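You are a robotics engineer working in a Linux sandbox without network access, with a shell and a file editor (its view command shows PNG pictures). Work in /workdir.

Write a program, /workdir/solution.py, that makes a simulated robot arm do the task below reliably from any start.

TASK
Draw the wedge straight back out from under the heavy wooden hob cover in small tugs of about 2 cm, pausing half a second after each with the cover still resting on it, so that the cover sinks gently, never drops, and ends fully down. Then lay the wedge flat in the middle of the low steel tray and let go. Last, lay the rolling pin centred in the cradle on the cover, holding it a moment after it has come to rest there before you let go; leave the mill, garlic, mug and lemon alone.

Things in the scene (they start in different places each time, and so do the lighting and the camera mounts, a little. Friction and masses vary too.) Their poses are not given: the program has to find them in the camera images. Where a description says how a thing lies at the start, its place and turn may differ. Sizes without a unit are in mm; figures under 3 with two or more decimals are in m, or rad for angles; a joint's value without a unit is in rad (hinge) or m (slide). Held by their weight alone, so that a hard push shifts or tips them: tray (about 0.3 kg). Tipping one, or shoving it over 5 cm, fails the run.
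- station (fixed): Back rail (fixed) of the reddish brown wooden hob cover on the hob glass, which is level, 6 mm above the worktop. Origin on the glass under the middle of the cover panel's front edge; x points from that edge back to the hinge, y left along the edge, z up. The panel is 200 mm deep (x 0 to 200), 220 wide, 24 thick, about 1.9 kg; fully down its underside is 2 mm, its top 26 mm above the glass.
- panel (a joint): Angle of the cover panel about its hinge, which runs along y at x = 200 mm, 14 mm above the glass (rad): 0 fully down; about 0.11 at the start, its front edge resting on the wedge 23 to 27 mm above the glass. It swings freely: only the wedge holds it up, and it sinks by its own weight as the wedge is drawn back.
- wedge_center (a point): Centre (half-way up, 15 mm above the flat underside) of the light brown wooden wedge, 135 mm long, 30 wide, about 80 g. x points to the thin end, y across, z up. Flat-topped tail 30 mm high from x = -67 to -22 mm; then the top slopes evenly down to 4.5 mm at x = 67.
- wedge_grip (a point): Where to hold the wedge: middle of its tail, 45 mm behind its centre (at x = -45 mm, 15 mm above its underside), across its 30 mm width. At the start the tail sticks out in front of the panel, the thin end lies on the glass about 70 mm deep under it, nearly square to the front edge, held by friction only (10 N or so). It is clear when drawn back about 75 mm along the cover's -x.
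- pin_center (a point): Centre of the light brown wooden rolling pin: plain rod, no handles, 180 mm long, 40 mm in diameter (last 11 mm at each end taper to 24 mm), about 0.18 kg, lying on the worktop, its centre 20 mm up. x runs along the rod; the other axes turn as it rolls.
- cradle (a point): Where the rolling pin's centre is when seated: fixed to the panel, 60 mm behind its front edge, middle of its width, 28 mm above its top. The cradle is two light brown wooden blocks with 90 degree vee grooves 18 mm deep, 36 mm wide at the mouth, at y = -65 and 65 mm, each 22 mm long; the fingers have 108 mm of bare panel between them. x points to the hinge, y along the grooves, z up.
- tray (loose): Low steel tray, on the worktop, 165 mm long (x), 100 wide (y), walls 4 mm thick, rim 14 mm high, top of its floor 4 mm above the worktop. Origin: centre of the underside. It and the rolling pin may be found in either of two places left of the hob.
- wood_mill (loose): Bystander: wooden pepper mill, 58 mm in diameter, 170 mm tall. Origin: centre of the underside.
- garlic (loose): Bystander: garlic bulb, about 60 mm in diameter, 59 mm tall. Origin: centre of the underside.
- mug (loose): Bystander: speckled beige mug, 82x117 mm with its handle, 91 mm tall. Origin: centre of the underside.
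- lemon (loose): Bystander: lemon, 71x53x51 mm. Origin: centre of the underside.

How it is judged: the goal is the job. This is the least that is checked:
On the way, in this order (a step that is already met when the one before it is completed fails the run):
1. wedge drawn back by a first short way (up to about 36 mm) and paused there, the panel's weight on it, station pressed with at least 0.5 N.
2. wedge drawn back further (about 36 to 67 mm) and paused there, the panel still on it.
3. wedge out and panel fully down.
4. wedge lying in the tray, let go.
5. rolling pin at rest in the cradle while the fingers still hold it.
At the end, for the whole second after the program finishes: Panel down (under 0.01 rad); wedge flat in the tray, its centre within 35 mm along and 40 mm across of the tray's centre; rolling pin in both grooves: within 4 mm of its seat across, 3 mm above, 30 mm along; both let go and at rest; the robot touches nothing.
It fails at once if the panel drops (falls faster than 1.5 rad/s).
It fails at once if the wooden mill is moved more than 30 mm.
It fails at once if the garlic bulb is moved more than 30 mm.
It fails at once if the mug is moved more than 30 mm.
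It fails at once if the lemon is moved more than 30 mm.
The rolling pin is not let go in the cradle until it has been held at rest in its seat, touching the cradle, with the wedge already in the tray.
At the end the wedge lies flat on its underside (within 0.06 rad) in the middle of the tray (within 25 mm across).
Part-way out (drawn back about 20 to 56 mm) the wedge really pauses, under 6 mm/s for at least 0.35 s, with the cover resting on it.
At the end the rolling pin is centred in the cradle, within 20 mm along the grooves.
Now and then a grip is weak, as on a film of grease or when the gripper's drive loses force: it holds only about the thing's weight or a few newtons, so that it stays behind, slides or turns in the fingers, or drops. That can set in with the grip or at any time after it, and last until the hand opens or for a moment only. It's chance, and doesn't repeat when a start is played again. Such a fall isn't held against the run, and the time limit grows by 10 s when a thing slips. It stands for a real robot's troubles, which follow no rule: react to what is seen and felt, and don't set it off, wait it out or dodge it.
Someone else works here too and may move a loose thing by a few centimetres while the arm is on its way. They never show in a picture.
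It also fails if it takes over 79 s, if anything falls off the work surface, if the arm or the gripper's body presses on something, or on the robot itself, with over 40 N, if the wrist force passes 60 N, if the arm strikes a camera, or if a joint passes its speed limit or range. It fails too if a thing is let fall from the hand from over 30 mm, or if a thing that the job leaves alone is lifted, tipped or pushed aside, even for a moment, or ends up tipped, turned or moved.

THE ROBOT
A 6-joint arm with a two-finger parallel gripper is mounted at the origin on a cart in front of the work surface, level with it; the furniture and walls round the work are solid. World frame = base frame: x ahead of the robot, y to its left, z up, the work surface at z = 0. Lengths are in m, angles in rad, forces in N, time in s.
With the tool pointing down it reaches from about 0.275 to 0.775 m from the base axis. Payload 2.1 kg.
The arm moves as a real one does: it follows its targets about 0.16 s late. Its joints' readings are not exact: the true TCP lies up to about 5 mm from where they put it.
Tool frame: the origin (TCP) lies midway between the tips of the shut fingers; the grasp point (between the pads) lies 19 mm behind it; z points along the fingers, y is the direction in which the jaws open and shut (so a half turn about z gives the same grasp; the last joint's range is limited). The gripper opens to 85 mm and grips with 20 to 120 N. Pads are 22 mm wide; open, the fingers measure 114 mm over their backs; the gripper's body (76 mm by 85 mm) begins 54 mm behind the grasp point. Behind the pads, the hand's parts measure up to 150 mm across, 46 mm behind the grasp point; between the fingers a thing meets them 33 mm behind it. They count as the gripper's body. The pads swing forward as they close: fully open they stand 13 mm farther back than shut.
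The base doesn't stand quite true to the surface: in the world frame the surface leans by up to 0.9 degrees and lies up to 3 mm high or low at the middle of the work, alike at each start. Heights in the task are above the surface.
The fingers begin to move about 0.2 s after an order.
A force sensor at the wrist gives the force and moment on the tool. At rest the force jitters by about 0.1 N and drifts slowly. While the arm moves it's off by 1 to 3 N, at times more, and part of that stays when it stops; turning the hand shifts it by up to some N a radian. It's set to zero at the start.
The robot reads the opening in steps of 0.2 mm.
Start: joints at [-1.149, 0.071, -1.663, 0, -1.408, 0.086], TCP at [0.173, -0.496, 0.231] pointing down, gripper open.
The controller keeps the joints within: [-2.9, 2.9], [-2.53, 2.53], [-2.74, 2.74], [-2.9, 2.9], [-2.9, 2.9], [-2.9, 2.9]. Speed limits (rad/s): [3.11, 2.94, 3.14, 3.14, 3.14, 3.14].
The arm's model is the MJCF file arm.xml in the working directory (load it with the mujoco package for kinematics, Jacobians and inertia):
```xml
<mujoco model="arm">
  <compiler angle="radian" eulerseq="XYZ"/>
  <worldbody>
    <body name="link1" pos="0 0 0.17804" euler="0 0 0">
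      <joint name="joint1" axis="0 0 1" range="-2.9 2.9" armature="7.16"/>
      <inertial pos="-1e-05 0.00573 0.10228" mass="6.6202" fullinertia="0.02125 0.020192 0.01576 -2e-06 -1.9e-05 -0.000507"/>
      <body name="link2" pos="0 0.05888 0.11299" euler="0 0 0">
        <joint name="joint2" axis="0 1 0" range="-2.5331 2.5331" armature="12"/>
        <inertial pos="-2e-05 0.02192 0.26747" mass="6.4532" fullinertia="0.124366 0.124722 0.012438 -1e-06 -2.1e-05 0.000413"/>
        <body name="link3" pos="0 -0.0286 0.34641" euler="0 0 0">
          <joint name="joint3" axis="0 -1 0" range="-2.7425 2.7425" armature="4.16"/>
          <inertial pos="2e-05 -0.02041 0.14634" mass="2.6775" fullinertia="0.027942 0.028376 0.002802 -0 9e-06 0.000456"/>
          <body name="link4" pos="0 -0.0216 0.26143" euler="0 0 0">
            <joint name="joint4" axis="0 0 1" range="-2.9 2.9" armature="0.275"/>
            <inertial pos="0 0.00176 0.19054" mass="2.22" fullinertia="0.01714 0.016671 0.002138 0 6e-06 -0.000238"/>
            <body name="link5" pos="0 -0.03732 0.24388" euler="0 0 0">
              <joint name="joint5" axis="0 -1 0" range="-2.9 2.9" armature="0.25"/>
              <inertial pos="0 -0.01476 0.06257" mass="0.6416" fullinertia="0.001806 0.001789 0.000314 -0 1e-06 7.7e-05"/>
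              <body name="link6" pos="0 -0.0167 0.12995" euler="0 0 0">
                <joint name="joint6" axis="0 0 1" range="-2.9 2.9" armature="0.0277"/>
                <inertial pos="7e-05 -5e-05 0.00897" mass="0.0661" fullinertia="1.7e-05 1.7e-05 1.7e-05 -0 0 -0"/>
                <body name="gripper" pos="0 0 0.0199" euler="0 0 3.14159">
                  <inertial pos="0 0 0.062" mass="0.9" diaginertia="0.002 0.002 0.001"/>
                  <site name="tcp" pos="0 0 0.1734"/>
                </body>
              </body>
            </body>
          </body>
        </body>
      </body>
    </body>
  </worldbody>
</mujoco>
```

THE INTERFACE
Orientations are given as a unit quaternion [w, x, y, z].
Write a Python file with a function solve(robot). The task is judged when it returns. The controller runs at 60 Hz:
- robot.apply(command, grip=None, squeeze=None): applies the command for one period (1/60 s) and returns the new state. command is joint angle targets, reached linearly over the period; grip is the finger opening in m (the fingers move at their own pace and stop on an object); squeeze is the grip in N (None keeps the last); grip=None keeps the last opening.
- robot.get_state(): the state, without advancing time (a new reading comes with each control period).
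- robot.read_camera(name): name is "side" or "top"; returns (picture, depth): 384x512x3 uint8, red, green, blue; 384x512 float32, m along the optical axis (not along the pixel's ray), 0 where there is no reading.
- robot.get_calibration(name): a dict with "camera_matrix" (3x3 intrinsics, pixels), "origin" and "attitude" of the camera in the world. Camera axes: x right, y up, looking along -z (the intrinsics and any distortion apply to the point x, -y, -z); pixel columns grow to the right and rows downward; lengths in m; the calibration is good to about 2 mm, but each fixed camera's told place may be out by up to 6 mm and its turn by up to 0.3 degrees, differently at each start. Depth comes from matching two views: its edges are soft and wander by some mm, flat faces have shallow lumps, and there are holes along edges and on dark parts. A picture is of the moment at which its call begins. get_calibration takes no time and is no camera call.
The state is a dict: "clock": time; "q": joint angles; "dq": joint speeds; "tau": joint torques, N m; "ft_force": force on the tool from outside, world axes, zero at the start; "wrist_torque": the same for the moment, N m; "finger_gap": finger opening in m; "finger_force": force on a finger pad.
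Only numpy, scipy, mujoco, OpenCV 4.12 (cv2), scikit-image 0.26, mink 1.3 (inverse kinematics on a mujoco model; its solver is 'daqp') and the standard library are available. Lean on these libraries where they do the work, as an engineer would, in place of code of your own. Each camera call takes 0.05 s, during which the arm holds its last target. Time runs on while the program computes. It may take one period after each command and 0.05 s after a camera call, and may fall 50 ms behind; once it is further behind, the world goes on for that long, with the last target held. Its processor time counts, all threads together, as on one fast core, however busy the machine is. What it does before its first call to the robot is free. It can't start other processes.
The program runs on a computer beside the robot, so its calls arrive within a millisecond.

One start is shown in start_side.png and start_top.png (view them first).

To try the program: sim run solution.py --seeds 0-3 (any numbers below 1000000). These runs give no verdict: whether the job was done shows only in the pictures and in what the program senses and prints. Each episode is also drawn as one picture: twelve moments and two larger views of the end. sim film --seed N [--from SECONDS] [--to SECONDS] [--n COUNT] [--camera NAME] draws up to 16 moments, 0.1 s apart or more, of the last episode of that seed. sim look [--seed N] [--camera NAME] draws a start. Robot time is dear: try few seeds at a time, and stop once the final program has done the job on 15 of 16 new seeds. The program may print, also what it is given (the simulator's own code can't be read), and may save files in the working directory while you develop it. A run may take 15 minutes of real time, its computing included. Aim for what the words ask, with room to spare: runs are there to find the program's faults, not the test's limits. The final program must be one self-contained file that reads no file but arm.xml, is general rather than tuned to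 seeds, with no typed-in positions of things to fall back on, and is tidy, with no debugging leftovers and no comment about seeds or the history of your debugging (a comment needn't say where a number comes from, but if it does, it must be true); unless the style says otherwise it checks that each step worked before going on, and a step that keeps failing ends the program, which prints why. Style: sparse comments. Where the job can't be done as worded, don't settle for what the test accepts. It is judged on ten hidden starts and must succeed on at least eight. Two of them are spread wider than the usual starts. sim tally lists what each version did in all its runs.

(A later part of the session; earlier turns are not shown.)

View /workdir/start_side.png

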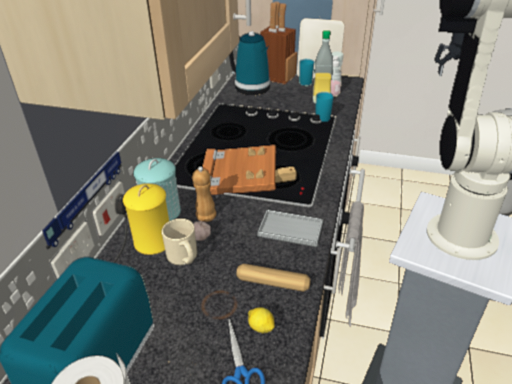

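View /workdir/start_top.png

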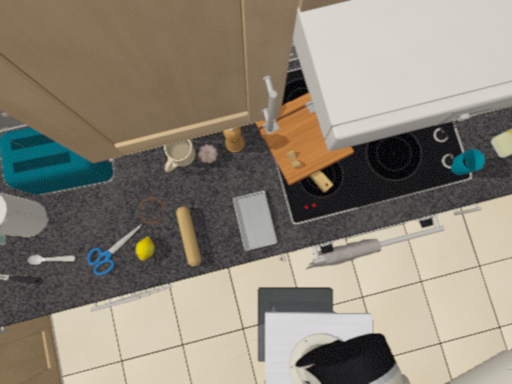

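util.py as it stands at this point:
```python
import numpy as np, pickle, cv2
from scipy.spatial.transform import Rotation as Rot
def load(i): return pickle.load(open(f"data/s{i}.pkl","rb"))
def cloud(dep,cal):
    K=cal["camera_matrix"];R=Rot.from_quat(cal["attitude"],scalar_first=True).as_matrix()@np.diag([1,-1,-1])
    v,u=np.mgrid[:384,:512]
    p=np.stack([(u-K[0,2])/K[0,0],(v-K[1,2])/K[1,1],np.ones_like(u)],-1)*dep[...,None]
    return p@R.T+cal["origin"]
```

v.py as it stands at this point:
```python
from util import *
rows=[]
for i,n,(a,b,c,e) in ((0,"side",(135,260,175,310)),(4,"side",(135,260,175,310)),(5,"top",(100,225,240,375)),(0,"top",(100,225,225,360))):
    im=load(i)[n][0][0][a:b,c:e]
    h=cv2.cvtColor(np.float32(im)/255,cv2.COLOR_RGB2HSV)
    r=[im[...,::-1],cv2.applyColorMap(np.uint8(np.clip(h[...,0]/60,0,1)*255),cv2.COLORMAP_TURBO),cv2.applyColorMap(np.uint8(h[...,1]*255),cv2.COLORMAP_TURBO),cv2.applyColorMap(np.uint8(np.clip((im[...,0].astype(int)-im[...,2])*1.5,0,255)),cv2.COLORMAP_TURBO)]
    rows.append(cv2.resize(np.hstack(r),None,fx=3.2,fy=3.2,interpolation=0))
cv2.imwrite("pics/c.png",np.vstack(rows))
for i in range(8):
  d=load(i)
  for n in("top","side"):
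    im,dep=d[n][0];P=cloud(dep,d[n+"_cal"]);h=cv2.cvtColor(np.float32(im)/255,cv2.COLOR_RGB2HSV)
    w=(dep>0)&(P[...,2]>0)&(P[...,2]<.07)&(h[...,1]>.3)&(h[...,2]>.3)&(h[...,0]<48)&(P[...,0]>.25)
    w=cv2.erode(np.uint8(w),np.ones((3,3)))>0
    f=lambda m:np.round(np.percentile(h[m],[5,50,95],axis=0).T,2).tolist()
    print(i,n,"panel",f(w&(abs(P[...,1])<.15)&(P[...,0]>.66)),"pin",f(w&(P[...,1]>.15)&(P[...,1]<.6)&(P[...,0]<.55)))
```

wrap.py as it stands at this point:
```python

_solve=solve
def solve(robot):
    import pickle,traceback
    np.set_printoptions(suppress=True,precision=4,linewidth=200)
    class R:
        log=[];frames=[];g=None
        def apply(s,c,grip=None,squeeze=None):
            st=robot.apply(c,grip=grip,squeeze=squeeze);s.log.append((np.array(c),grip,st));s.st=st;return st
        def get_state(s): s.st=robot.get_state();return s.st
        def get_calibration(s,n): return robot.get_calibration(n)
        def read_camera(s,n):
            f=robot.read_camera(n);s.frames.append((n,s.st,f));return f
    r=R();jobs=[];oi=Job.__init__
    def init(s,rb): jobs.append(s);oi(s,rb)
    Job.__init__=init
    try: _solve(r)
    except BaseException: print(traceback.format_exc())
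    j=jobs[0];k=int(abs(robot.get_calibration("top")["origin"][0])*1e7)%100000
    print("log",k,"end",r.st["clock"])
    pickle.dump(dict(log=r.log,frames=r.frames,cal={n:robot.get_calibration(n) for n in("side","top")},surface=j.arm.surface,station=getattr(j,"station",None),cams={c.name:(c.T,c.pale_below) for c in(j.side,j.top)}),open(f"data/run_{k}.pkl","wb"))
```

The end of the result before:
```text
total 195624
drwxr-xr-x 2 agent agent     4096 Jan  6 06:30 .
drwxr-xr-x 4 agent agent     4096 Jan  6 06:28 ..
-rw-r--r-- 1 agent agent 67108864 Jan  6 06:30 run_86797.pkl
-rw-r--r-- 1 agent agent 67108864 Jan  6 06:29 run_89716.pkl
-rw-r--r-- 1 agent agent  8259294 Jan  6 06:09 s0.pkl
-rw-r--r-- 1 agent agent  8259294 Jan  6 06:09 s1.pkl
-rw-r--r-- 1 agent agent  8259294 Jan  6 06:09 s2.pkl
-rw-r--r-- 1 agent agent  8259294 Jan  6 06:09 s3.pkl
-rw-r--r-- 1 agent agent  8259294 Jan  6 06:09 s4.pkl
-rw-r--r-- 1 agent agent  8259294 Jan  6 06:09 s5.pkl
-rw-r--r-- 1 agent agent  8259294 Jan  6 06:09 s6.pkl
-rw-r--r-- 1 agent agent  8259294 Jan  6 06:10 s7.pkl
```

```bash
cd /workdir; sed -i 's/s.frames.append((n,s.st,f))/s.frames.append((n,s.st,(f[0][80:370,100:420].copy(),np.uint16(f[1][80:370,100:420]*1e4))))/' wrap.py; cat p1.py p2.py wrap.py > dev.py; sim run dev.py --seeds 1-3
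cat >> util.py <<'E'
def run(k):
    d=pickle.load(open(f"data/run_{k}.pkl","rb"));g=[]
    for n,st,(a,b) in d["frames"]:
        A=np.zeros((384,512,3),np.uint8);B=np.zeros((384,512),np.float32);A[80:370,100:420]=a;B[80:370,100:420]=b/1e4
        if g and g[-1][0]==n and g[-1][1]["clock"]==st["clock"]: g[-1][2].append((A,B))
        else: g.append((n,st,[(A,B)]))
    d["looks"]=g;return d
E
cat > v.py <<'E'
from util import *
import sys
d=run(sys.argv[1]);lo,hi=map(float,sys.argv[2:4]);ims=[]
for n,st,f in d["looks"]:
    if lo<=st["clock"]<=hi:
        im=cv2.resize(f[0][0][120:330,180:350,::-1],None,fx=2.2,fy=2.2,interpolation=cv2.INTER_CUBIC);cv2.putText(im,f"{st['clock']:.1f}",(5,20),0,.7,(255,255,255),2);ims.append(im)
ims=ims[:15]
while len(ims)%5: ims.append(ims[0]*0)
cv2.imwrite("pics/l.png",np.vstack([np.hstack(ims[i:i+5]) for i in range(0,len(ims),5)]))
E
python v.py 86797 3 40
```

View /workdir/pics/l.png

```text
seed 1: ran (49.53 s, 0.07 s of it while the program computed)
  peaks (forces smoothed over 0.04 s; joint_speed as a share of its limit): {'wrist_N': 15.4, 'joint_speed': 0.56}
  printed:
    9.4333 depth 0.07037169447751448 None 0.09728414429570825
    11.1667 depth 0.05091446298500966 [ 4.7 -0.1  0. ] 0.07545594551851853
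    12.9 depth 0.03145723149250483 [ 2.5 -0.9  0. ] 0.056191306406317636
    14.6333 depth 0.012000000000000009 [7.3 0.5 0. ] 0.022686794240506496
    17.8 depth -0.011999999999999861 [6.2 0.  0. ] 0.0019457041762116593
    held [ 0.059  -0.0014  0.0036] -0.006459587476726758 [0.3487 0.4319]
    held [ 0.0522 -0.0027  0.0083] -0.0131237524527077 [0.3527 0.4332]
    no tray
    touch 0.011507773087080213
    in tray [[-0.997 -0.075 -0.     0.   ]
     [ 0.075 -0.997  0.     0.001]
     [-0.     0.     1.     0.02 ]
     [ 0.     0.     0.     1.   ]]
    pin [-0.0029 -0.0012 -0.0001]
    pin [ 0.1389 -0.1379 -0.0037]
    pin [-0.1845  0.1201  0.0292]
    pin [ 0.0328 -0.0001 -0.0017]
    pin [-0.0003  0.0004 -0.0007]
    pin [-0.0004  0.0004 -0.0006]
    held [ 0.0007 -0.0016  0.0105] 0.0069997973669220686
    held [ 0.0022 -0.0025  0.0117] 0.04703894315409869
    [np.float64(0.056219992568247945)] 0.047999999999999994 [ 2.564  -0.0562  4.0948]
    [np.float64(0.056219992568247945), np.float64(0.05116808066020527)] 0.047999999999999994 [-5.336  -0.3314  7.7811]
    0.049910209008791076
    [ 2.8565 -0.6751  4.6761]
    log 86797 end 47.95
seed 2: ran (46.77 s, 0.05 s of it while the program computed)
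  peaks (forces smoothed over 0.04 s; joint_speed as a share of its limit): {'wrist_N': 32.52, 'joint_speed': 0.64}; upsets: ['tray was moved 19 mm at 22.4 s']
  printed:
    11.9667 depth 0.06997008932608967 None 0.11635589466699407
    13.7 depth 0.05064672621739306 [ 4.1 -3.2  0. ] 0.07905051899815592
    15.4333 depth 0.03132336310869644 [ 3.3 -2.6  0. ] 0.04409123070545355
    17.1667 depth 0.011999999999999832 [ 3.7 -3.1  0. ] 0.029170517177626615
    20.3333 depth -0.012000000000000175 [ 6. -3.  0.] -0.005301683460779771
    held [ 0.0493 -0.0016  0.0051] 0.020807249409199223 [0.4648 0.3032]
    held [ 0.0507 -0.0009  0.0071] -0.016235760666845234 [0.4832 0.2942]
    touch 0.010860051221029536
    in tray [[ 0.999  0.043  0.016 -0.001]
     [-0.043  0.999 -0.001 -0.001]
     [-0.016  0.     1.     0.019]
     [ 0.     0.     0.     1.   ]]
    pin [-0.002  -0.0032 -0.0001]
    pin [-0.0019 -0.0032 -0.0004]
    held [-0.002  -0.0056  0.0098] -0.005339297117852225
    held [-0.0083 -0.0058  0.0123] -0.03357796806661578
    [np.float64(0.05464482931281087)] 0.047999999999999994 [ 2.6128 -0.0322  3.1171]
    [np.float64(0.05464482931281087), np.float64(0.05483649399548353)] 0.047999999999999994 [-3.8383 -0.1841  7.3115]
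    0.050160577071722647
    [-0.4121  0.5617  5.1631]
    log 53906 end 45.2167
seed 3: ran (44.63 s, 0.06 s of it while the program computed)
  peaks (forces smoothed over 0.04 s; joint_speed as a share of its limit): {'wrist_N': 16.52, 'joint_speed': 0.61}; upsets: ['tray was moved 25 mm at 19.4 s']
  printed:
    9.2333 depth 0.06942363103602979 None 0.11970915164746346
    10.95 depth 0.05028242069068649 [ 4.6 -3.5  0. ] 0.09639541911398802
    12.6667 depth 0.03114121034534318 [ 4.2 -2.3  0. ] 0.06771345906246463
    14.3833 depth 0.011999999999999875 [ 7.8 -0.6  0. ] 0.029667098996005257
    17.55 depth -0.012000000000000136 [ 6.1 -1.2  0. ] 0.003945896770612204
    held [ 0.0562 -0.0026  0.0043] 0.006576116430958143 [0.4332 0.2598]
    no tray
    held [ 0.0542 -0.0051  0.0054] 0.015908812607637327 [0.4332 0.2598]
    no tray
    touch 0.01347133171170634
    in tray [[-1.    -0.017  0.002  0.   ]
     [ 0.017 -1.    -0.     0.001]
     [ 0.002  0.     1.     0.019]
     [ 0.     0.     0.     1.   ]]
    pin [-0.0042  0.0004 -0.0011]
    pin [-0.004   0.     -0.0006]
    held [ 0.0036 -0.0048  0.0115] 0.011352321737518517
    held [ 0.0024 -0.0021  0.0126] 0.0008821952952181878
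    [np.float64(0.05127654560965829)] 0.047999999999999994 [ 2.6257 -0.2683  2.8422]
    [np.float64(0.05127654560965829), np.float64(0.05235497671866006)] 0.047999999999999994 [-3.3344 -0.1981  7.0531]
    0.04719127469697049
    [-1.8202  0.575   7.6367]
    log 5621 end 43.0667
seed 1 drawn, picture: /workdir/pics/film_13_1.png
seed 2 drawn, picture: /workdir/pics/film_13_2.png
seed 3 drawn, picture: /workdir/pics/film_13_3.png
3 run
```

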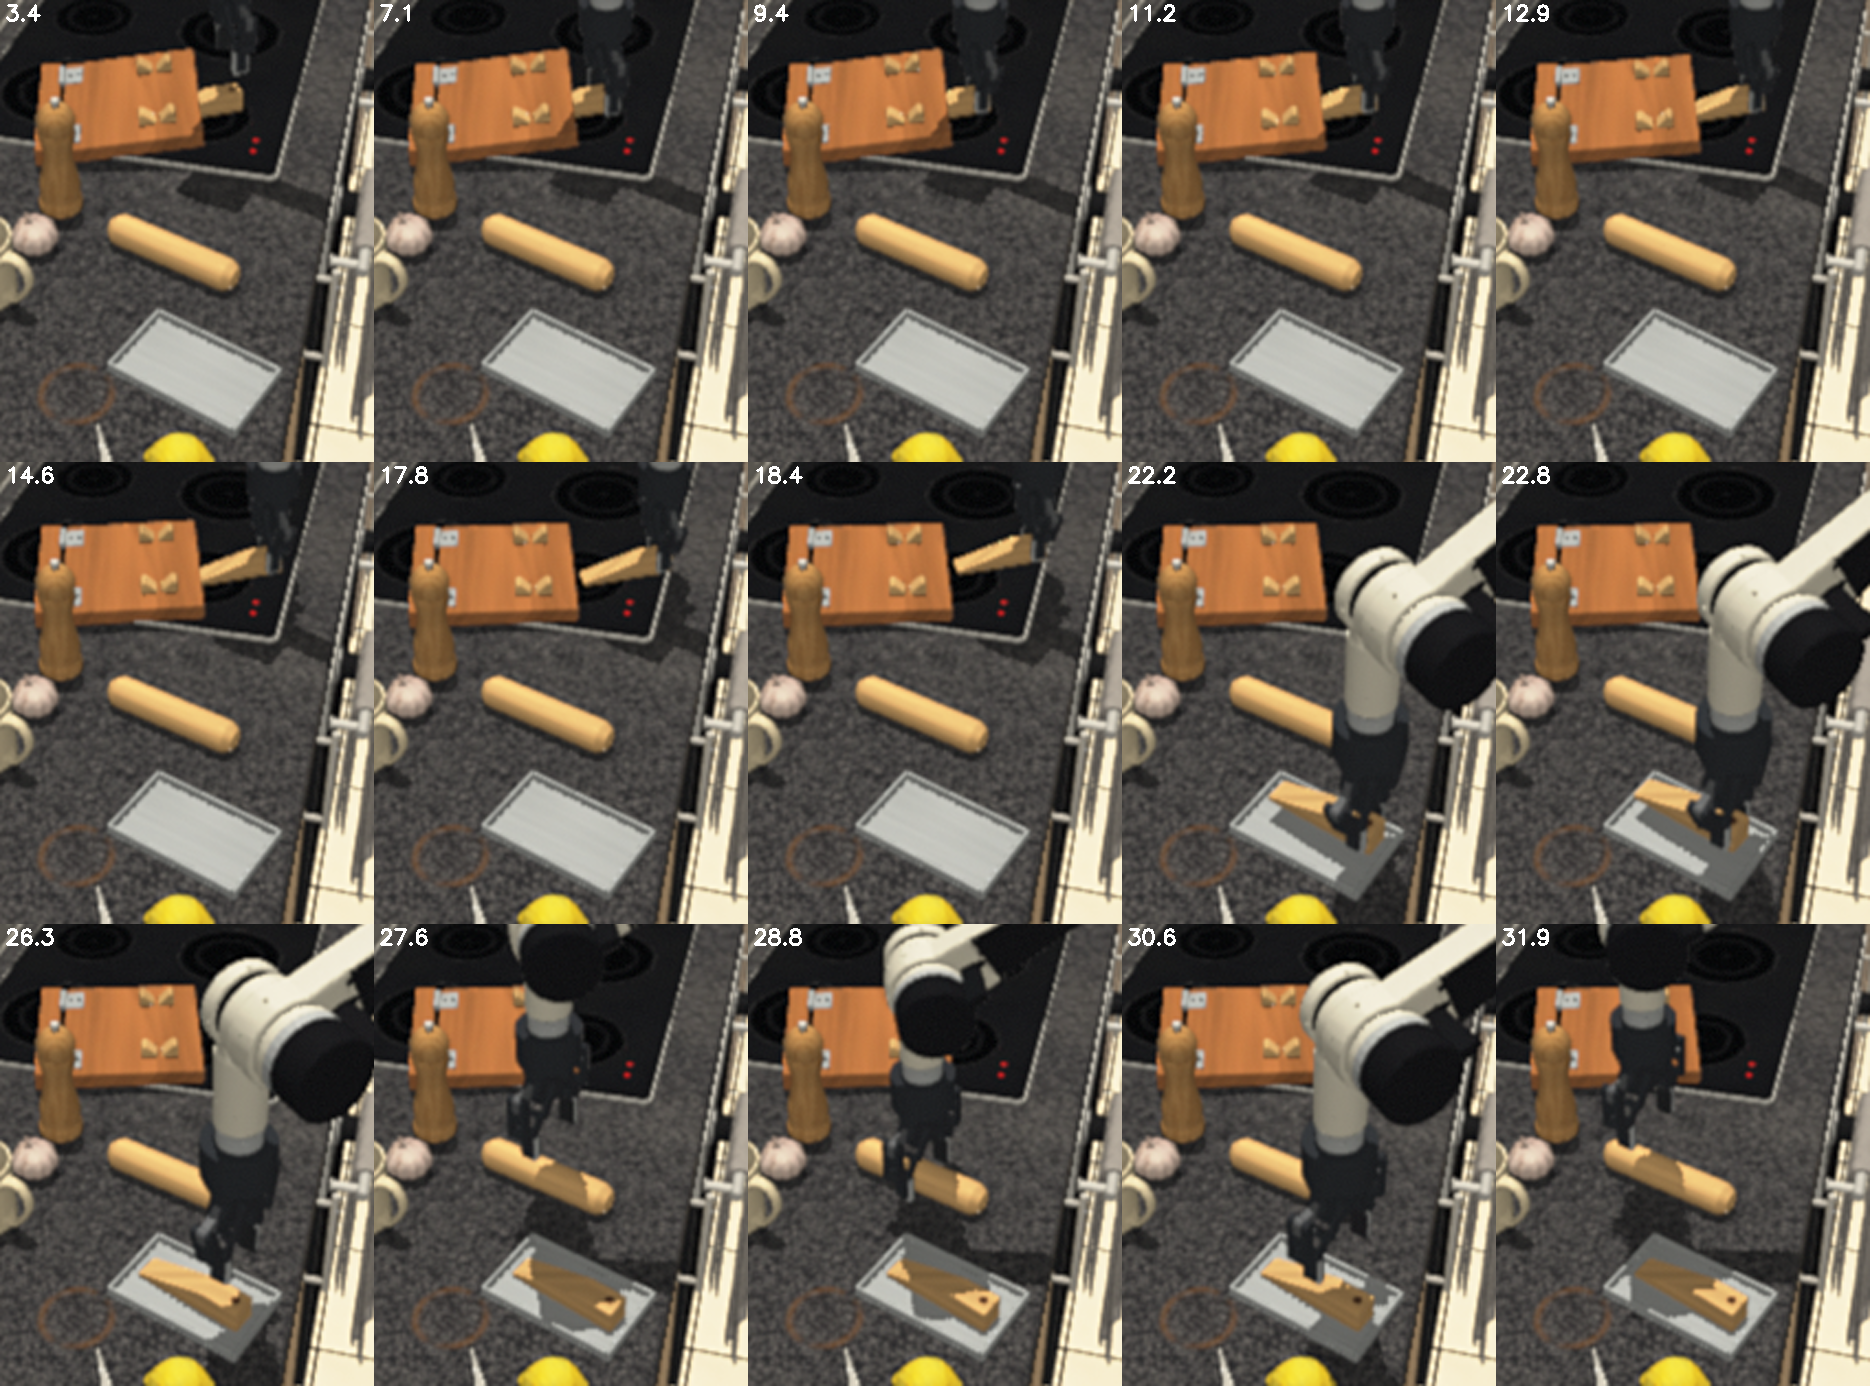

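```bash
cd /workdir; cat > tr.py <<'E'
from util import *
import sys,mujoco
m=mujoco.MjModel.from_xml_path("arm.xml");D=mujoco.MjData(m)
d=pickle.load(open(f"data/run_{sys.argv[1]}.pkl","rb"));lo,hi=map(float,sys.argv[2:4]);n=int(sys.argv[4])
S=d["surface"]@d["station"]
def fk(q): D.qpos[:]=q;mujoco.mj_kinematics(m,D);return (D.site_xpos[0]-S[:3,3])@S[:3,:3]*1000
F=lambda a,p=1:" ".join(f"{x:6.{p}f}" for x in a)
for c,g,st in [l for l in d["log"] if lo<=l[2]["clock"]<=hi][::n]:
    print(f"{st['clock']:5.2f} c",F(fk(c)),"| m",F(fk(st["q"])),"| F",F(st["ft_force"]@S[:3,:3]),"| M",F(st["wrist_torque"]@S[:3,:3],2),f"| {st['finger_gap']*1000:.1f} {st['finger_force']:.0f}")
E
python tr.py 53906 9 21.2 8; echo; python tr.py 53906 36.8 43.5 6; python v.py 53906 3 40
```

View /workdir/pics/l.png

```text
 9.00 c  -43.2   21.6   37.0 | m  -43.1   21.4   55.1 | F   -0.6    0.5    0.4 | M  -0.01  -0.01  -0.00 | 64.1 0
 9.13 c  -43.2   21.6   21.7 | m  -43.5   21.4   38.1 | F   -0.2   -0.3   -0.5 | M  -0.00  -0.01  -0.00 | 64.1 0
 9.27 c  -43.2   21.6   11.7 | m  -43.8   21.4   22.9 | F    0.1    0.0   -0.5 | M  -0.02  -0.01   0.00 | 64.1 0
 9.40 c  -43.2   21.6    8.2 | m  -43.8   21.5   12.8 | F    0.0    0.3    0.0 | M  -0.01  -0.01   0.00 | 64.1 0
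 9.53 c  -43.2   21.6    8.0 | m  -43.5   21.5    8.9 | F   -0.1    0.0   -0.0 | M  -0.01  -0.01   0.00 | 64.1 0
 9.67 c  -43.2   21.6    8.0 | m  -43.0   21.4    8.6 | F   -0.0    0.3    0.3 | M  -0.01  -0.02   0.01 | 64.1 0
 9.90 c  -43.2   21.6    8.0 | m  -43.0   21.5    8.3 | F   -0.1    0.2    0.2 | M  -0.01  -0.01  -0.01 | 64.1 0
10.03 c  -43.2   21.6    8.0 | m  -43.1   21.6    8.1 | F   -0.1    0.3    0.3 | M  -0.00  -0.01  -0.01 | 61.9 0
10.17 c  -43.2   21.6    8.0 | m  -43.2   21.6    8.1 | F   -0.1    0.2    0.1 | M  -0.01  -0.01  -0.00 | 55.2 0
10.30 c  -43.2   21.6    8.0 | m  -43.2   21.6    8.0 | F   -0.1    0.1    0.0 | M  -0.00  -0.01  -0.01 | 48.7 0
10.43 c  -43.2   21.6    8.0 | m  -43.2   21.6    8.0 | F   -0.0    0.2    0.1 | M  -0.00  -0.01  -0.00 | 42.0 0
10.57 c  -43.2   21.6    8.0 | m  -43.2   21.6    8.0 | F   -0.0    0.1    0.0 | M  -0.01  -0.01   0.00 | 35.3 0
10.70 c  -43.2   21.6    8.0 | m  -43.4   21.9    8.0 | F   -4.5    0.9   20.2 | M   0.12   0.83  -0.19 | 29.3 45
10.83 c  -43.2   21.6    8.0 | m  -43.4   21.9    8.1 | F   -4.9    1.2   15.5 | M   0.17   0.85  -0.17 | 29.1 58
10.97 c  -43.2   21.6    8.0 | m  -43.4   21.8    8.1 | F   -4.9    1.3   15.5 | M   0.18   0.86  -0.16 | 29.1 58
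11.10 c  -43.2   21.6    8.0 | m  -43.4   21.9    8.1 | F   -4.9    1.2   15.5 | M   0.17   0.86  -0.16 | 29.1 58
11.23 c  -43.2   21.6    8.3 | m  -43.4   21.9    8.1 | F   -4.7    1.1   15.2 | M   0.15   0.81  -0.17 | 29.1 58
11.37 c  -43.2   21.6    8.6 | m  -43.4   21.9    8.1 | F   -3.6    0.4   11.9 | M   0.04   0.64  -0.16 | 29.1 58
11.50 c  -43.2   21.6    8.8 | m  -43.4   21.9    8.1 | F   -2.9   -0.2    8.4 | M  -0.07   0.46  -0.16 | 29.1 58
11.63 c  -43.2   21.6    8.8 | m  -43.4   21.9    8.1 | F   -2.2   -0.5    6.2 | M  -0.13   0.35  -0.16 | 29.1 58
11.77 c  -43.2   21.6    8.9 | m  -43.4   21.9    8.1 | F   -1.8   -0.7    5.1 | M  -0.18   0.29  -0.15 | 29.1 59
11.90 c  -43.2   21.6    8.9 | m  -43.4   21.9    8.1 | F   -1.2   -1.5    1.1 | M  -0.31   0.18  -0.12 | 29.0 59
12.13 c  -43.3   21.6    8.7 | m  -43.4   21.9    8.2 | F   -0.3   -1.9   -5.8 | M  -0.32   0.05  -0.09 | 29.0 59
12.27 c  -44.4   21.6    8.5 | m  -43.6   22.0    8.2 | F    0.5   -1.0   -6.3 | M  -0.11  -0.08  -0.06 | 29.0 59
12.40 c  -47.6   21.6    8.2 | m  -44.7   22.3    8.2 | F    0.9    0.3   -5.0 | M   0.05  -0.18  -0.00 | 29.0 59
12.53 c  -52.2   21.6    8.0 | m  -47.4   22.1    8.2 | F    1.2    0.4   -4.0 | M   0.09  -0.20   0.01 | 29.0 60
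12.67 c  -57.1   21.6    7.8 | m  -51.7   21.8    8.2 | F    1.4    0.4   -2.4 | M   0.08  -0.21   0.01 | 29.0 60
12.80 c  -60.7   21.6    7.6 | m  -56.2   21.6    8.2 | F    2.0    0.8   -0.6 | M   0.13  -0.27  -0.00 | 29.0 60
12.93 c  -62.4   21.6    7.5 | m  -59.7   21.5    8.3 | F    2.3    0.5    1.7 | M   0.19  -0.34  -0.00 | 29.0 60
13.07 c  -62.5   21.6    7.5 | m  -61.3   21.4    8.3 | F    3.3    0.7    4.7 | M   0.24  -0.45  -0.00 | 29.0 61
13.20 c  -62.5   21.6    7.6 | m  -61.5   21.4    8.2 | F    3.9    0.8    6.5 | M   0.27  -0.54  -0.01 | 29.0 61
13.33 c  -62.5   21.6    7.6 | m  -61.6   21.3    8.2 | F    3.8    0.6    6.4 | M   0.23  -0.53  -0.01 | 29.0 61
13.47 c  -62.5   21.6    7.7 | m  -61.6   21.3    8.3 | F    3.4    0.8    6.2 | M   0.26  -0.47  -0.01 | 29.0 61
13.60 c  -62.5   21.6    7.7 | m  -61.6   21.3    8.3 | F    3.1    0.4    5.8 | M   0.20  -0.43  -0.01 | 29.0 61
13.83 c  -62.5   21.6    7.8 | m  -61.7   21.3    8.3 | F    3.8    0.3    5.1 | M   0.18  -0.52  -0.03 | 29.0 61
13.97 c  -63.3   21.6    7.8 | m  -61.7   21.4    8.3 | F    3.8    0.5    6.0 | M   0.21  -0.52  -0.01 | 29.0 61
14.10 c  -66.0   21.6    7.9 | m  -62.6   21.4    8.2 | F    3.9    0.2    6.1 | M   0.16  -0.53  -0.02 | 29.0 61
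14.23 c  -70.3   21.6    7.9 | m  -65.2   21.4    8.3 | F    3.7    0.7    6.0 | M   0.15  -0.54  -0.01 | 29.0 61
14.37 c  -75.3   21.6    8.0 | m  -69.4   21.4    8.3 | F    3.6    0.4    5.2 | M   0.15  -0.51  -0.02 | 29.0 61
14.50 c  -79.3   21.6    8.0 | m  -74.2   21.5    8.3 | F    3.3    0.4    5.0 | M   0.13  -0.52  -0.01 | 29.0 61
14.63 c  -81.4   21.6    8.0 | m  -78.4   21.5    8.3 | F    3.3    0.7    5.3 | M   0.12  -0.51  -0.01 | 29.0 61
14.77 c  -81.9   21.6    8.0 | m  -80.7   21.5    8.4 | F    3.3    0.7    5.0 | M   0.11  -0.52  -0.00 | 29.0 61
14.90 c  -81.9   21.6    8.1 | m  -81.4   21.5    8.4 | F    3.5    0.6    5.3 | M   0.11  -0.55  -0.01 | 29.0 61
15.03 c  -81.9   21.6    8.1 | m  -81.4   21.5    8.4 | F    3.4    0.4    5.7 | M   0.10  -0.54  -0.02 | 29.0 61
15.17 c  -81.9   21.6    8.1 | m  -81.5   21.5    8.4 | F    3.2    0.5    5.6 | M   0.10  -0.51  -0.01 | 29.0 61
15.30 c  -81.9   21.6    8.2 | m  -81.5   21.5    8.4 | F    3.7    0.3    4.7 | M   0.07  -0.58  -0.01 | 29.0 61
15.43 c  -81.9   21.6    8.2 | m  -81.5   21.5    8.4 | F    3.3    0.4    5.2 | M   0.08  -0.52  -0.01 | 29.0 61
15.67 c  -82.3   21.6    8.2 | m  -81.5   21.5    8.3 | F    3.7    0.4    5.7 | M   0.08  -0.56  -0.02 | 29.0 61
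15.80 c  -84.4   21.6    8.3 | m  -82.1   21.5    8.3 | F    3.8    0.6    6.2 | M   0.08  -0.58  -0.01 | 29.0 61
15.93 c  -88.5   21.6    8.3 | m  -84.2   21.6    8.4 | F    3.9    0.7    6.3 | M   0.07  -0.62  -0.01 | 29.0 61
16.07 c  -93.4   21.6    8.4 | m  -88.0   21.6    8.4 | F    3.6    0.7    5.5 | M   0.07  -0.59  -0.01 | 29.0 61
16.20 c  -97.8   21.6    8.4 | m  -92.8   21.6    8.4 | F    3.2    0.4    4.6 | M   0.06  -0.56  -0.00 | 29.0 61
16.33 c -100.4   21.6    8.4 | m  -97.3   21.7    8.4 | F    3.1    0.6    4.1 | M   0.05  -0.52  -0.01 | 29.0 61
16.47 c -101.2   21.6    8.4 | m -100.0   21.6    8.5 | F    2.8    0.4    3.4 | M   0.08  -0.51  -0.00 | 29.0 61
16.60 c -101.2   21.6    8.4 | m -100.9   21.6    8.5 | F    3.3    0.7    4.2 | M   0.11  -0.57   0.00 | 29.0 61
16.73 c -101.2   21.6    8.4 | m -101.0   21.6    8.5 | F    3.6    0.5    5.1 | M   0.09  -0.58  -0.03 | 29.0 61
16.87 c -101.2   21.6    8.5 | m -101.0   21.6    8.5 | F    3.3    0.3    5.1 | M   0.06  -0.57  -0.00 | 29.0 61
17.00 c -101.2   21.6    8.5 | m -101.0   21.6    8.5 | F    3.4    0.3    5.0 | M   0.05  -0.57  -0.00 | 29.0 61
17.13 c -101.2   21.6    8.5 | m -101.1   21.6    8.5 | F    3.3    0.4    4.7 | M   0.06  -0.54  -0.00 | 29.0 61
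17.37 c -101.2   21.6    8.5 | m -101.1   21.6    8.5 | F    3.4    0.4    4.0 | M   0.06  -0.57   0.00 | 29.0 61
17.50 c -101.4   21.6    8.5 | m -101.2   21.6    8.5 | F    3.4    0.5    4.0 | M   0.09  -0.56  -0.00 | 29.0 61
17.63 c -101.9   21.6    8.5 | m -101.3   21.6    8.5 | F    3.2    0.4    4.0 | M   0.07  -0.55  -0.01 | 29.0 61
17.77 c -102.7   21.6    8.5 | m -101.9   21.6    8.5 | F    3.1    0.5    3.8 | M   0.06  -0.54  -0.00 | 29.0 61
17.90 c -104.0   21.6    8.5 | m -102.8   21.7    8.5 | F    2.9    0.5    3.9 | M   0.05  -0.54  -0.01 | 29.0 61
18.03 c -105.7   21.6    8.5 | m -104.1   21.7    8.5 | F    3.0    0.3    4.0 | M   0.03  -0.55  -0.00 | 29.0 61
18.17 c -107.8   21.6    8.5 | m -105.8   21.7    8.5 | F    3.3    0.5    3.9 | M   0.05  -0.54   0.01 | 29.0 61
18.30 c -110.1   21.6    8.5 | m -107.7   21.7    8.5 | F    3.2    0.8    4.1 | M   0.06  -0.54   0.01 | 29.0 61
18.43 c -112.6   21.6    8.5 | m -110.0   21.6    8.5 | F    3.2    0.7    4.1 | M   0.08  -0.54   0.00 | 29.0 61
18.57 c -115.0   21.6    8.5 | m -112.4   21.6    8.5 | F    3.3    0.9    3.9 | M   0.09  -0.53  -0.00 | 29.0 61
18.70 c -117.4   21.6    8.5 | m -114.8   21.6    8.5 | F    3.2    0.3    4.5 | M   0.08  -0.54  -0.00 | 29.0 61
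18.83 c -119.6   21.6    8.5 | m -117.5   21.6    8.5 | F    1.7    0.3    4.8 | M  -0.01  -0.36   0.00 | 29.0 61
18.97 c -121.5   21.6    8.6 | m -119.7   21.6    8.5 | F    1.4    0.5    4.3 | M  -0.01  -0.34  -0.01 | 29.0 61
19.10 c -123.0   21.6    8.6 | m -121.5   21.6    8.5 | F    1.2    0.2    4.1 | M   0.00  -0.34   0.00 | 29.0 61
19.23 c -124.1   21.6    8.6 | m -123.0   21.6    8.5 | F    1.2    0.2    4.0 | M  -0.00  -0.32   0.01 | 29.0 61
19.37 c -124.8   21.6    8.6 | m -124.1   21.6    8.5 | F    1.2    0.2    3.7 | M  -0.01  -0.31   0.00 | 29.0 61
19.50 c -125.1   21.6    8.5 | m -124.8   21.6    8.5 | F    1.3    0.2    3.6 | M   0.01  -0.31   0.00 | 29.0 61
19.63 c -125.2   21.6    8.5 | m -125.1   21.6    8.5 | F    1.2    0.2    3.7 | M   0.01  -0.32   0.00 | 29.0 61
19.77 c -125.2   21.6    8.5 | m -125.2   21.6    8.5 | F    1.2    0.4    3.8 | M   0.01  -0.32  -0.00 | 29.0 61
19.90 c -125.2   21.6    8.5 | m -125.2   21.6    8.5 | F    1.2    0.4    3.7 | M   0.02  -0.33   0.00 | 29.0 61
20.03 c -125.2   21.6    8.5 | m -125.2   21.6    8.5 | F    1.2    0.5    3.8 | M   0.04  -0.34   0.00 | 29.0 61
20.17 c -125.2   21.6    8.5 | m -125.2   21.6    8.5 | F    1.1    0.4    3.8 | M   0.05  -0.32   0.01 | 29.0 61
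20.30 c -125.2   21.6    8.5 | m -125.2   21.6    8.5 | F    1.2    0.6    3.7 | M   0.06  -0.33   0.01 | 29.0 61
20.53 c -125.2   21.6   13.4 | m -125.2   21.6    8.5 | F    0.9    0.4    2.3 | M   0.02  -0.23   0.00 | 29.0 60
20.67 c -125.2   21.6   28.2 | m -127.1   22.5   12.7 | F    0.1    0.5   -1.8 | M   0.01   0.03   0.01 | 29.0 60
20.80 c -125.2   21.6   29.0 | m -125.1   21.6   25.6 | F    0.1    0.3   -0.1 | M  -0.02  -0.01   0.00 | 29.0 60
20.93 c -125.2   21.6   29.0 | m -124.7   21.4   29.2 | F   -0.0    0.2   -1.0 | M  -0.00   0.01   0.00 | 29.0 60
21.17 c -125.2   21.6   32.7 | m -125.3   21.7   29.0 | F    0.0    0.2   -1.0 | M  -0.01  -0.00   0.00 | 29.0 60

36.80 c   54.4    2.0   57.0 | m   54.0    1.6   58.7 | F   -0.2    0.3   -2.3 | M   0.02  -0.00   0.00 | 38.2 60
36.90 c   54.4    2.0   57.0 | m   54.2    1.7   57.6 | F   -0.3    0.2   -1.8 | M   0.00  -0.01   0.00 | 38.2 60
37.00 c   54.4    2.0   57.0 | m   54.4    1.8   57.6 | F   -0.2    0.3   -1.7 | M   0.01  -0.01   0.00 | 38.2 60
37.20 c   53.9    2.0   57.0 | m   54.5    1.9   57.3 | F   -0.3    0.2   -1.7 | M   0.00  -0.01   0.00 | 38.2 60
37.30 c   49.9    2.0   57.0 | m   54.1    2.0   56.8 | F    0.1   -0.1   -1.4 | M  -0.00  -0.05   0.01 | 38.2 60
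37.40 c   49.4    2.0   56.6 | m   51.3    2.7   55.9 | F   -0.4    0.7   -2.0 | M   0.02   0.00   0.01 | 38.2 60
37.50 c   49.4    2.0   55.8 | m   49.8    2.5   56.4 | F   -0.3    0.1   -1.7 | M   0.01   0.01   0.00 | 38.2 60
37.60 c   49.4    2.0   55.0 | m   49.8    2.1   56.4 | F   -0.1    0.1   -1.6 | M   0.00  -0.01   0.01 | 38.2 60
37.70 c   49.4    2.0   54.2 | m   49.8    2.0   56.0 | F   -0.3    0.1   -1.5 | M   0.00  -0.01  -0.00 | 38.2 60
37.80 c   49.4    2.0   53.4 | m   49.7    2.0   55.2 | F   -0.1    0.2   -1.4 | M   0.00  -0.01   0.00 | 38.2 60
37.90 c   49.4    2.0   52.6 | m   49.6    2.0   54.1 | F   -0.3    0.2   -1.2 | M  -0.00  -0.01   0.01 | 38.2 60
38.00 c   49.4    2.0   51.8 | m   49.5    2.0   53.1 | F   -0.3    0.2   -1.4 | M   0.01  -0.02   0.00 | 38.2 60
38.10 c   49.4    2.0   51.0 | m   49.4    2.0   52.2 | F   -0.3    0.1   -1.8 | M   0.01  -0.01   0.00 | 38.2 60
38.20 c   49.4    2.0   50.2 | m   49.4    2.0   51.4 | F   -0.3    0.3   -1.8 | M  -0.00  -0.01  -0.00 | 38.2 60
38.30 c   49.4    2.0   49.4 | m   49.4    2.0   50.6 | F   -0.6    0.2   -1.8 | M   0.01  -0.01   0.00 | 38.2 60
38.40 c   49.4    2.0   48.6 | m   49.4    2.0   49.8 | F   -0.3    0.1   -1.6 | M   0.01  -0.01  -0.00 | 38.2 60
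38.50 c   49.4    2.0   47.8 | m   49.4    2.0   49.0 | F   -0.4    0.2   -1.6 | M   0.01  -0.01   0.01 | 38.2 60
38.60 c   49.4    2.0   48.7 | m   49.8    1.9   48.4 | F    1.7    0.6    1.6 | M   0.06  -0.32   0.01 | 38.2 61
38.70 c   49.4    2.0   48.7 | m   49.8    1.9   48.4 | F    1.7    0.5    1.8 | M   0.05  -0.37   0.01 | 38.2 61
38.80 c   49.4    2.0   48.7 | m   49.8    1.9   48.4 | F    2.1    0.4    1.6 | M   0.03  -0.43   0.01 | 38.2 61
38.90 c   49.4    2.0   49.0 | m   49.8    1.9   48.4 | F    3.2   -0.0    1.3 | M  -0.05  -0.64   0.02 | 38.2 61
39.00 c   49.4    2.0   55.3 | m   49.6    1.9   48.6 | F    4.3   -0.3    1.3 | M  -0.09  -0.84  -0.00 | 38.2 61
39.10 c   49.8    2.0   57.0 | m   47.8    2.6   51.2 | F   -0.6    0.2   -2.4 | M   0.03   0.04  -0.00 | 38.2 60
39.20 c   57.3    2.0   57.0 | m   49.1    2.2   55.4 | F   -0.8    0.4   -1.6 | M   0.02   0.02   0.01 | 38.2 60
39.30 c   59.4    2.0   56.7 | m   54.4    1.3   58.2 | F   -0.4   -0.0   -1.5 | M  -0.00  -0.02   0.00 | 38.2 60
39.40 c   59.4    2.0   55.9 | m   58.4    1.5   57.1 | F    0.1    0.2   -1.5 | M   0.01  -0.06   0.00 | 38.2 60
39.50 c   59.4    2.0   55.1 | m   58.6    2.0   55.4 | F   -0.4    0.2   -2.0 | M   0.01  -0.01   0.01 | 38.2 60
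39.60 c   59.4    2.0   54.3 | m   58.6    2.1   55.1 | F   -0.6    0.2   -1.7 | M   0.00   0.00   0.00 | 38.2 60
39.70 c   59.4    2.0   53.5 | m   59.1    2.0   54.8 | F   -0.4    0.2   -1.7 | M   0.01  -0.02  -0.00 | 38.2 60
39.80 c   59.4    2.0   52.7 | m   59.4    1.9   54.2 | F   -0.4    0.2   -1.6 | M   0.00  -0.02   0.00 | 38.2 60
39.90 c   59.4    2.0   51.9 | m   59.6    1.9   53.5 | F   -0.4    0.4   -1.8 | M   0.00  -0.01   0.00 | 38.2 60
40.00 c   59.4    2.0   51.1 | m   59.8    1.8   52.8 | F   -0.4    0.2   -1.6 | M  -0.00  -0.02   0.01 | 38.2 60
40.10 c   59.4    2.0   50.3 | m   59.8    1.8   51.9 | F   -0.5    0.3   -1.6 | M   0.00  -0.00   0.01 | 38.2 60
40.20 c   59.4    2.0   49.5 | m   59.6    1.9   50.9 | F   -0.5   -0.0   -1.6 | M   0.00  -0.02  -0.01 | 38.2 60
40.30 c   59.4    2.0   48.7 | m   59.5    2.0   50.0 | F   -0.2    0.3   -1.8 | M  -0.00  -0.01   0.01 | 38.2 60
40.40 c   59.4    2.0   47.9 | m   59.5    2.0   49.2 | F   -0.3    0.1   -1.0 | M  -0.03   0.05  -0.02 | 38.2 60
40.50 c   59.4    2.0   48.8 | m   59.3    2.0   48.7 | F   -3.8    0.2    6.2 | M  -0.09   0.55  -0.03 | 38.2 61
40.60 c   59.4    2.0   48.8 | m   59.3    2.0   48.7 | F   -4.1    0.2    5.6 | M  -0.09   0.63  -0.04 | 38.2 61
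40.70 c   59.4    2.0   48.8 | m   59.3    2.0   48.6 | F   -4.1    0.2    5.7 | M  -0.09   0.64  -0.04 | 38.2 61
40.80 c   59.4    2.0   49.1 | m   59.3    2.0   48.7 | F   -4.0    0.2    5.6 | M  -0.09   0.64  -0.04 | 38.2 61
40.90 c   59.4    2.0   55.3 | m   59.3    2.0   48.7 | F   -1.9   -0.7    0.8 | M  -0.21   0.30  -0.03 | 38.2 61
41.00 c   59.2    2.0   56.8 | m   58.4    2.4   50.9 | F   -0.4    0.3   -1.8 | M   0.02   0.02  -0.00 | 38.2 60
41.10 c   55.4    2.0   53.0 | m   59.1    2.1   54.9 | F   -0.6    0.4   -1.8 | M   0.02  -0.01   0.00 | 38.2 60
41.20 c   54.3    2.0   51.7 | m   57.7    2.3   54.8 | F   -0.2    0.2   -1.2 | M   0.01  -0.03  -0.00 | 38.2 60
41.30 c   54.3    2.0   50.9 | m   55.0    2.5   52.5 | F   -0.5    0.2   -1.8 | M   0.02   0.02   0.01 | 38.2 60
41.40 c   54.3    2.0   50.1 | m   54.6    2.2   51.6 | F   -0.3    0.3   -1.7 | M   0.00  -0.01  -0.00 | 38.2 60
41.50 c   54.3    2.0   49.3 | m   54.8    2.0   51.3 | F   -0.2    0.2   -1.7 | M   0.00  -0.00  -0.00 | 38.2 60
41.60 c   54.3    2.0   48.5 | m   54.7    2.0   50.4 | F   -0.1    0.3   -1.6 | M   0.01  -0.01   0.01 | 38.2 60
41.70 c   54.3    2.0   47.7 | m   54.5    2.0   49.2 | F   -0.2    0.2   -1.6 | M   0.01  -0.00   0.00 | 38.2 60
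41.80 c   54.3    2.0   46.9 | m   54.4    2.0   48.2 | F   -0.4    0.3   -1.9 | M   0.01  -0.02   0.00 | 38.2 60
41.90 c   54.3    2.0   46.1 | m   54.4    2.0   47.4 | F   -0.4    0.3   -1.6 | M   0.00  -0.01  -0.01 | 38.2 60
42.00 c   54.3    2.0   45.3 | m   54.3    2.0   46.5 | F   -0.4    0.4   -1.5 | M   0.01  -0.02  -0.00 | 38.2 60
42.10 c   54.3    2.0   44.5 | m   54.3    2.0   45.7 | F   -0.4    0.5   -1.6 | M   0.01  -0.01  -0.00 | 38.2 60
42.20 c   54.3    2.0   43.7 | m   54.3    2.0   44.9 | F   -0.2    0.2   -1.6 | M   0.01  -0.01  -0.00 | 38.2 60
42.30 c   54.3    2.0   42.9 | m   54.3    2.0   44.2 | F   -0.8    0.6    2.5 | M   0.04   0.07  -0.16 | 38.2 61
42.40 c   54.3    2.0   44.2 | m   54.4    2.0   44.0 | F   -1.4    1.3    5.3 | M   0.14   0.18  -0.29 | 38.2 61
42.50 c   54.3    2.0   44.2 | m   54.4    1.9   44.0 | F   -1.3    1.3    5.3 | M   0.14   0.17  -0.28 | 38.2 61
42.60 c   54.3    2.0   44.2 | m   54.4    2.0   44.0 | F   -1.3    1.2    5.2 | M   0.14   0.18  -0.28 | 38.2 61
42.70 c   54.3    2.0   44.2 | m   54.4    1.9   44.0 | F   -1.5    1.2    5.2 | M   0.14   0.17  -0.29 | 38.2 61
42.80 c   54.3    2.0   44.2 | m   54.4    1.9   44.0 | F   -1.3    1.4    5.3 | M   0.14   0.18  -0.29 | 38.2 61
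42.90 c   54.3    2.0   44.2 | m   54.4    2.0   44.0 | F   -1.1    1.1    5.1 | M   0.13   0.13  -0.29 | 38.2 61
43.00 c   54.3    2.0   44.2 | m   54.4    1.9   44.0 | F   -0.9    1.0    4.9 | M   0.10   0.07  -0.28 | 38.2 61
43.10 c   54.3    2.0   44.2 | m   54.4    2.0   44.0 | F   -0.6    0.9    3.4 | M   0.06   0.04  -0.28 | 38.2 61
43.20 c   54.3    2.0   44.2 | m   54.4    2.0   44.0 | F   -0.4    0.7    2.5 | M   0.03  -0.02  -0.28 | 38.2 61
43.30 c   54.3    2.0   44.2 | m   54.3    2.0   44.0 | F   -0.1    0.5    1.9 | M   0.01  -0.06  -0.26 | 38.2 61
43.40 c   54.3    2.0   44.2 | m   54.2    2.0   44.0 | F   -0.2    0.1    0.4 | M  -0.01  -0.02   0.00 | 41.8 0
43.50 c   54.3    2.0   44.2 | m   54.2    2.0   44.0 | F   -0.2    0.3    0.3 | M  -0.00  -0.01   0.00 | 47.8 0
```

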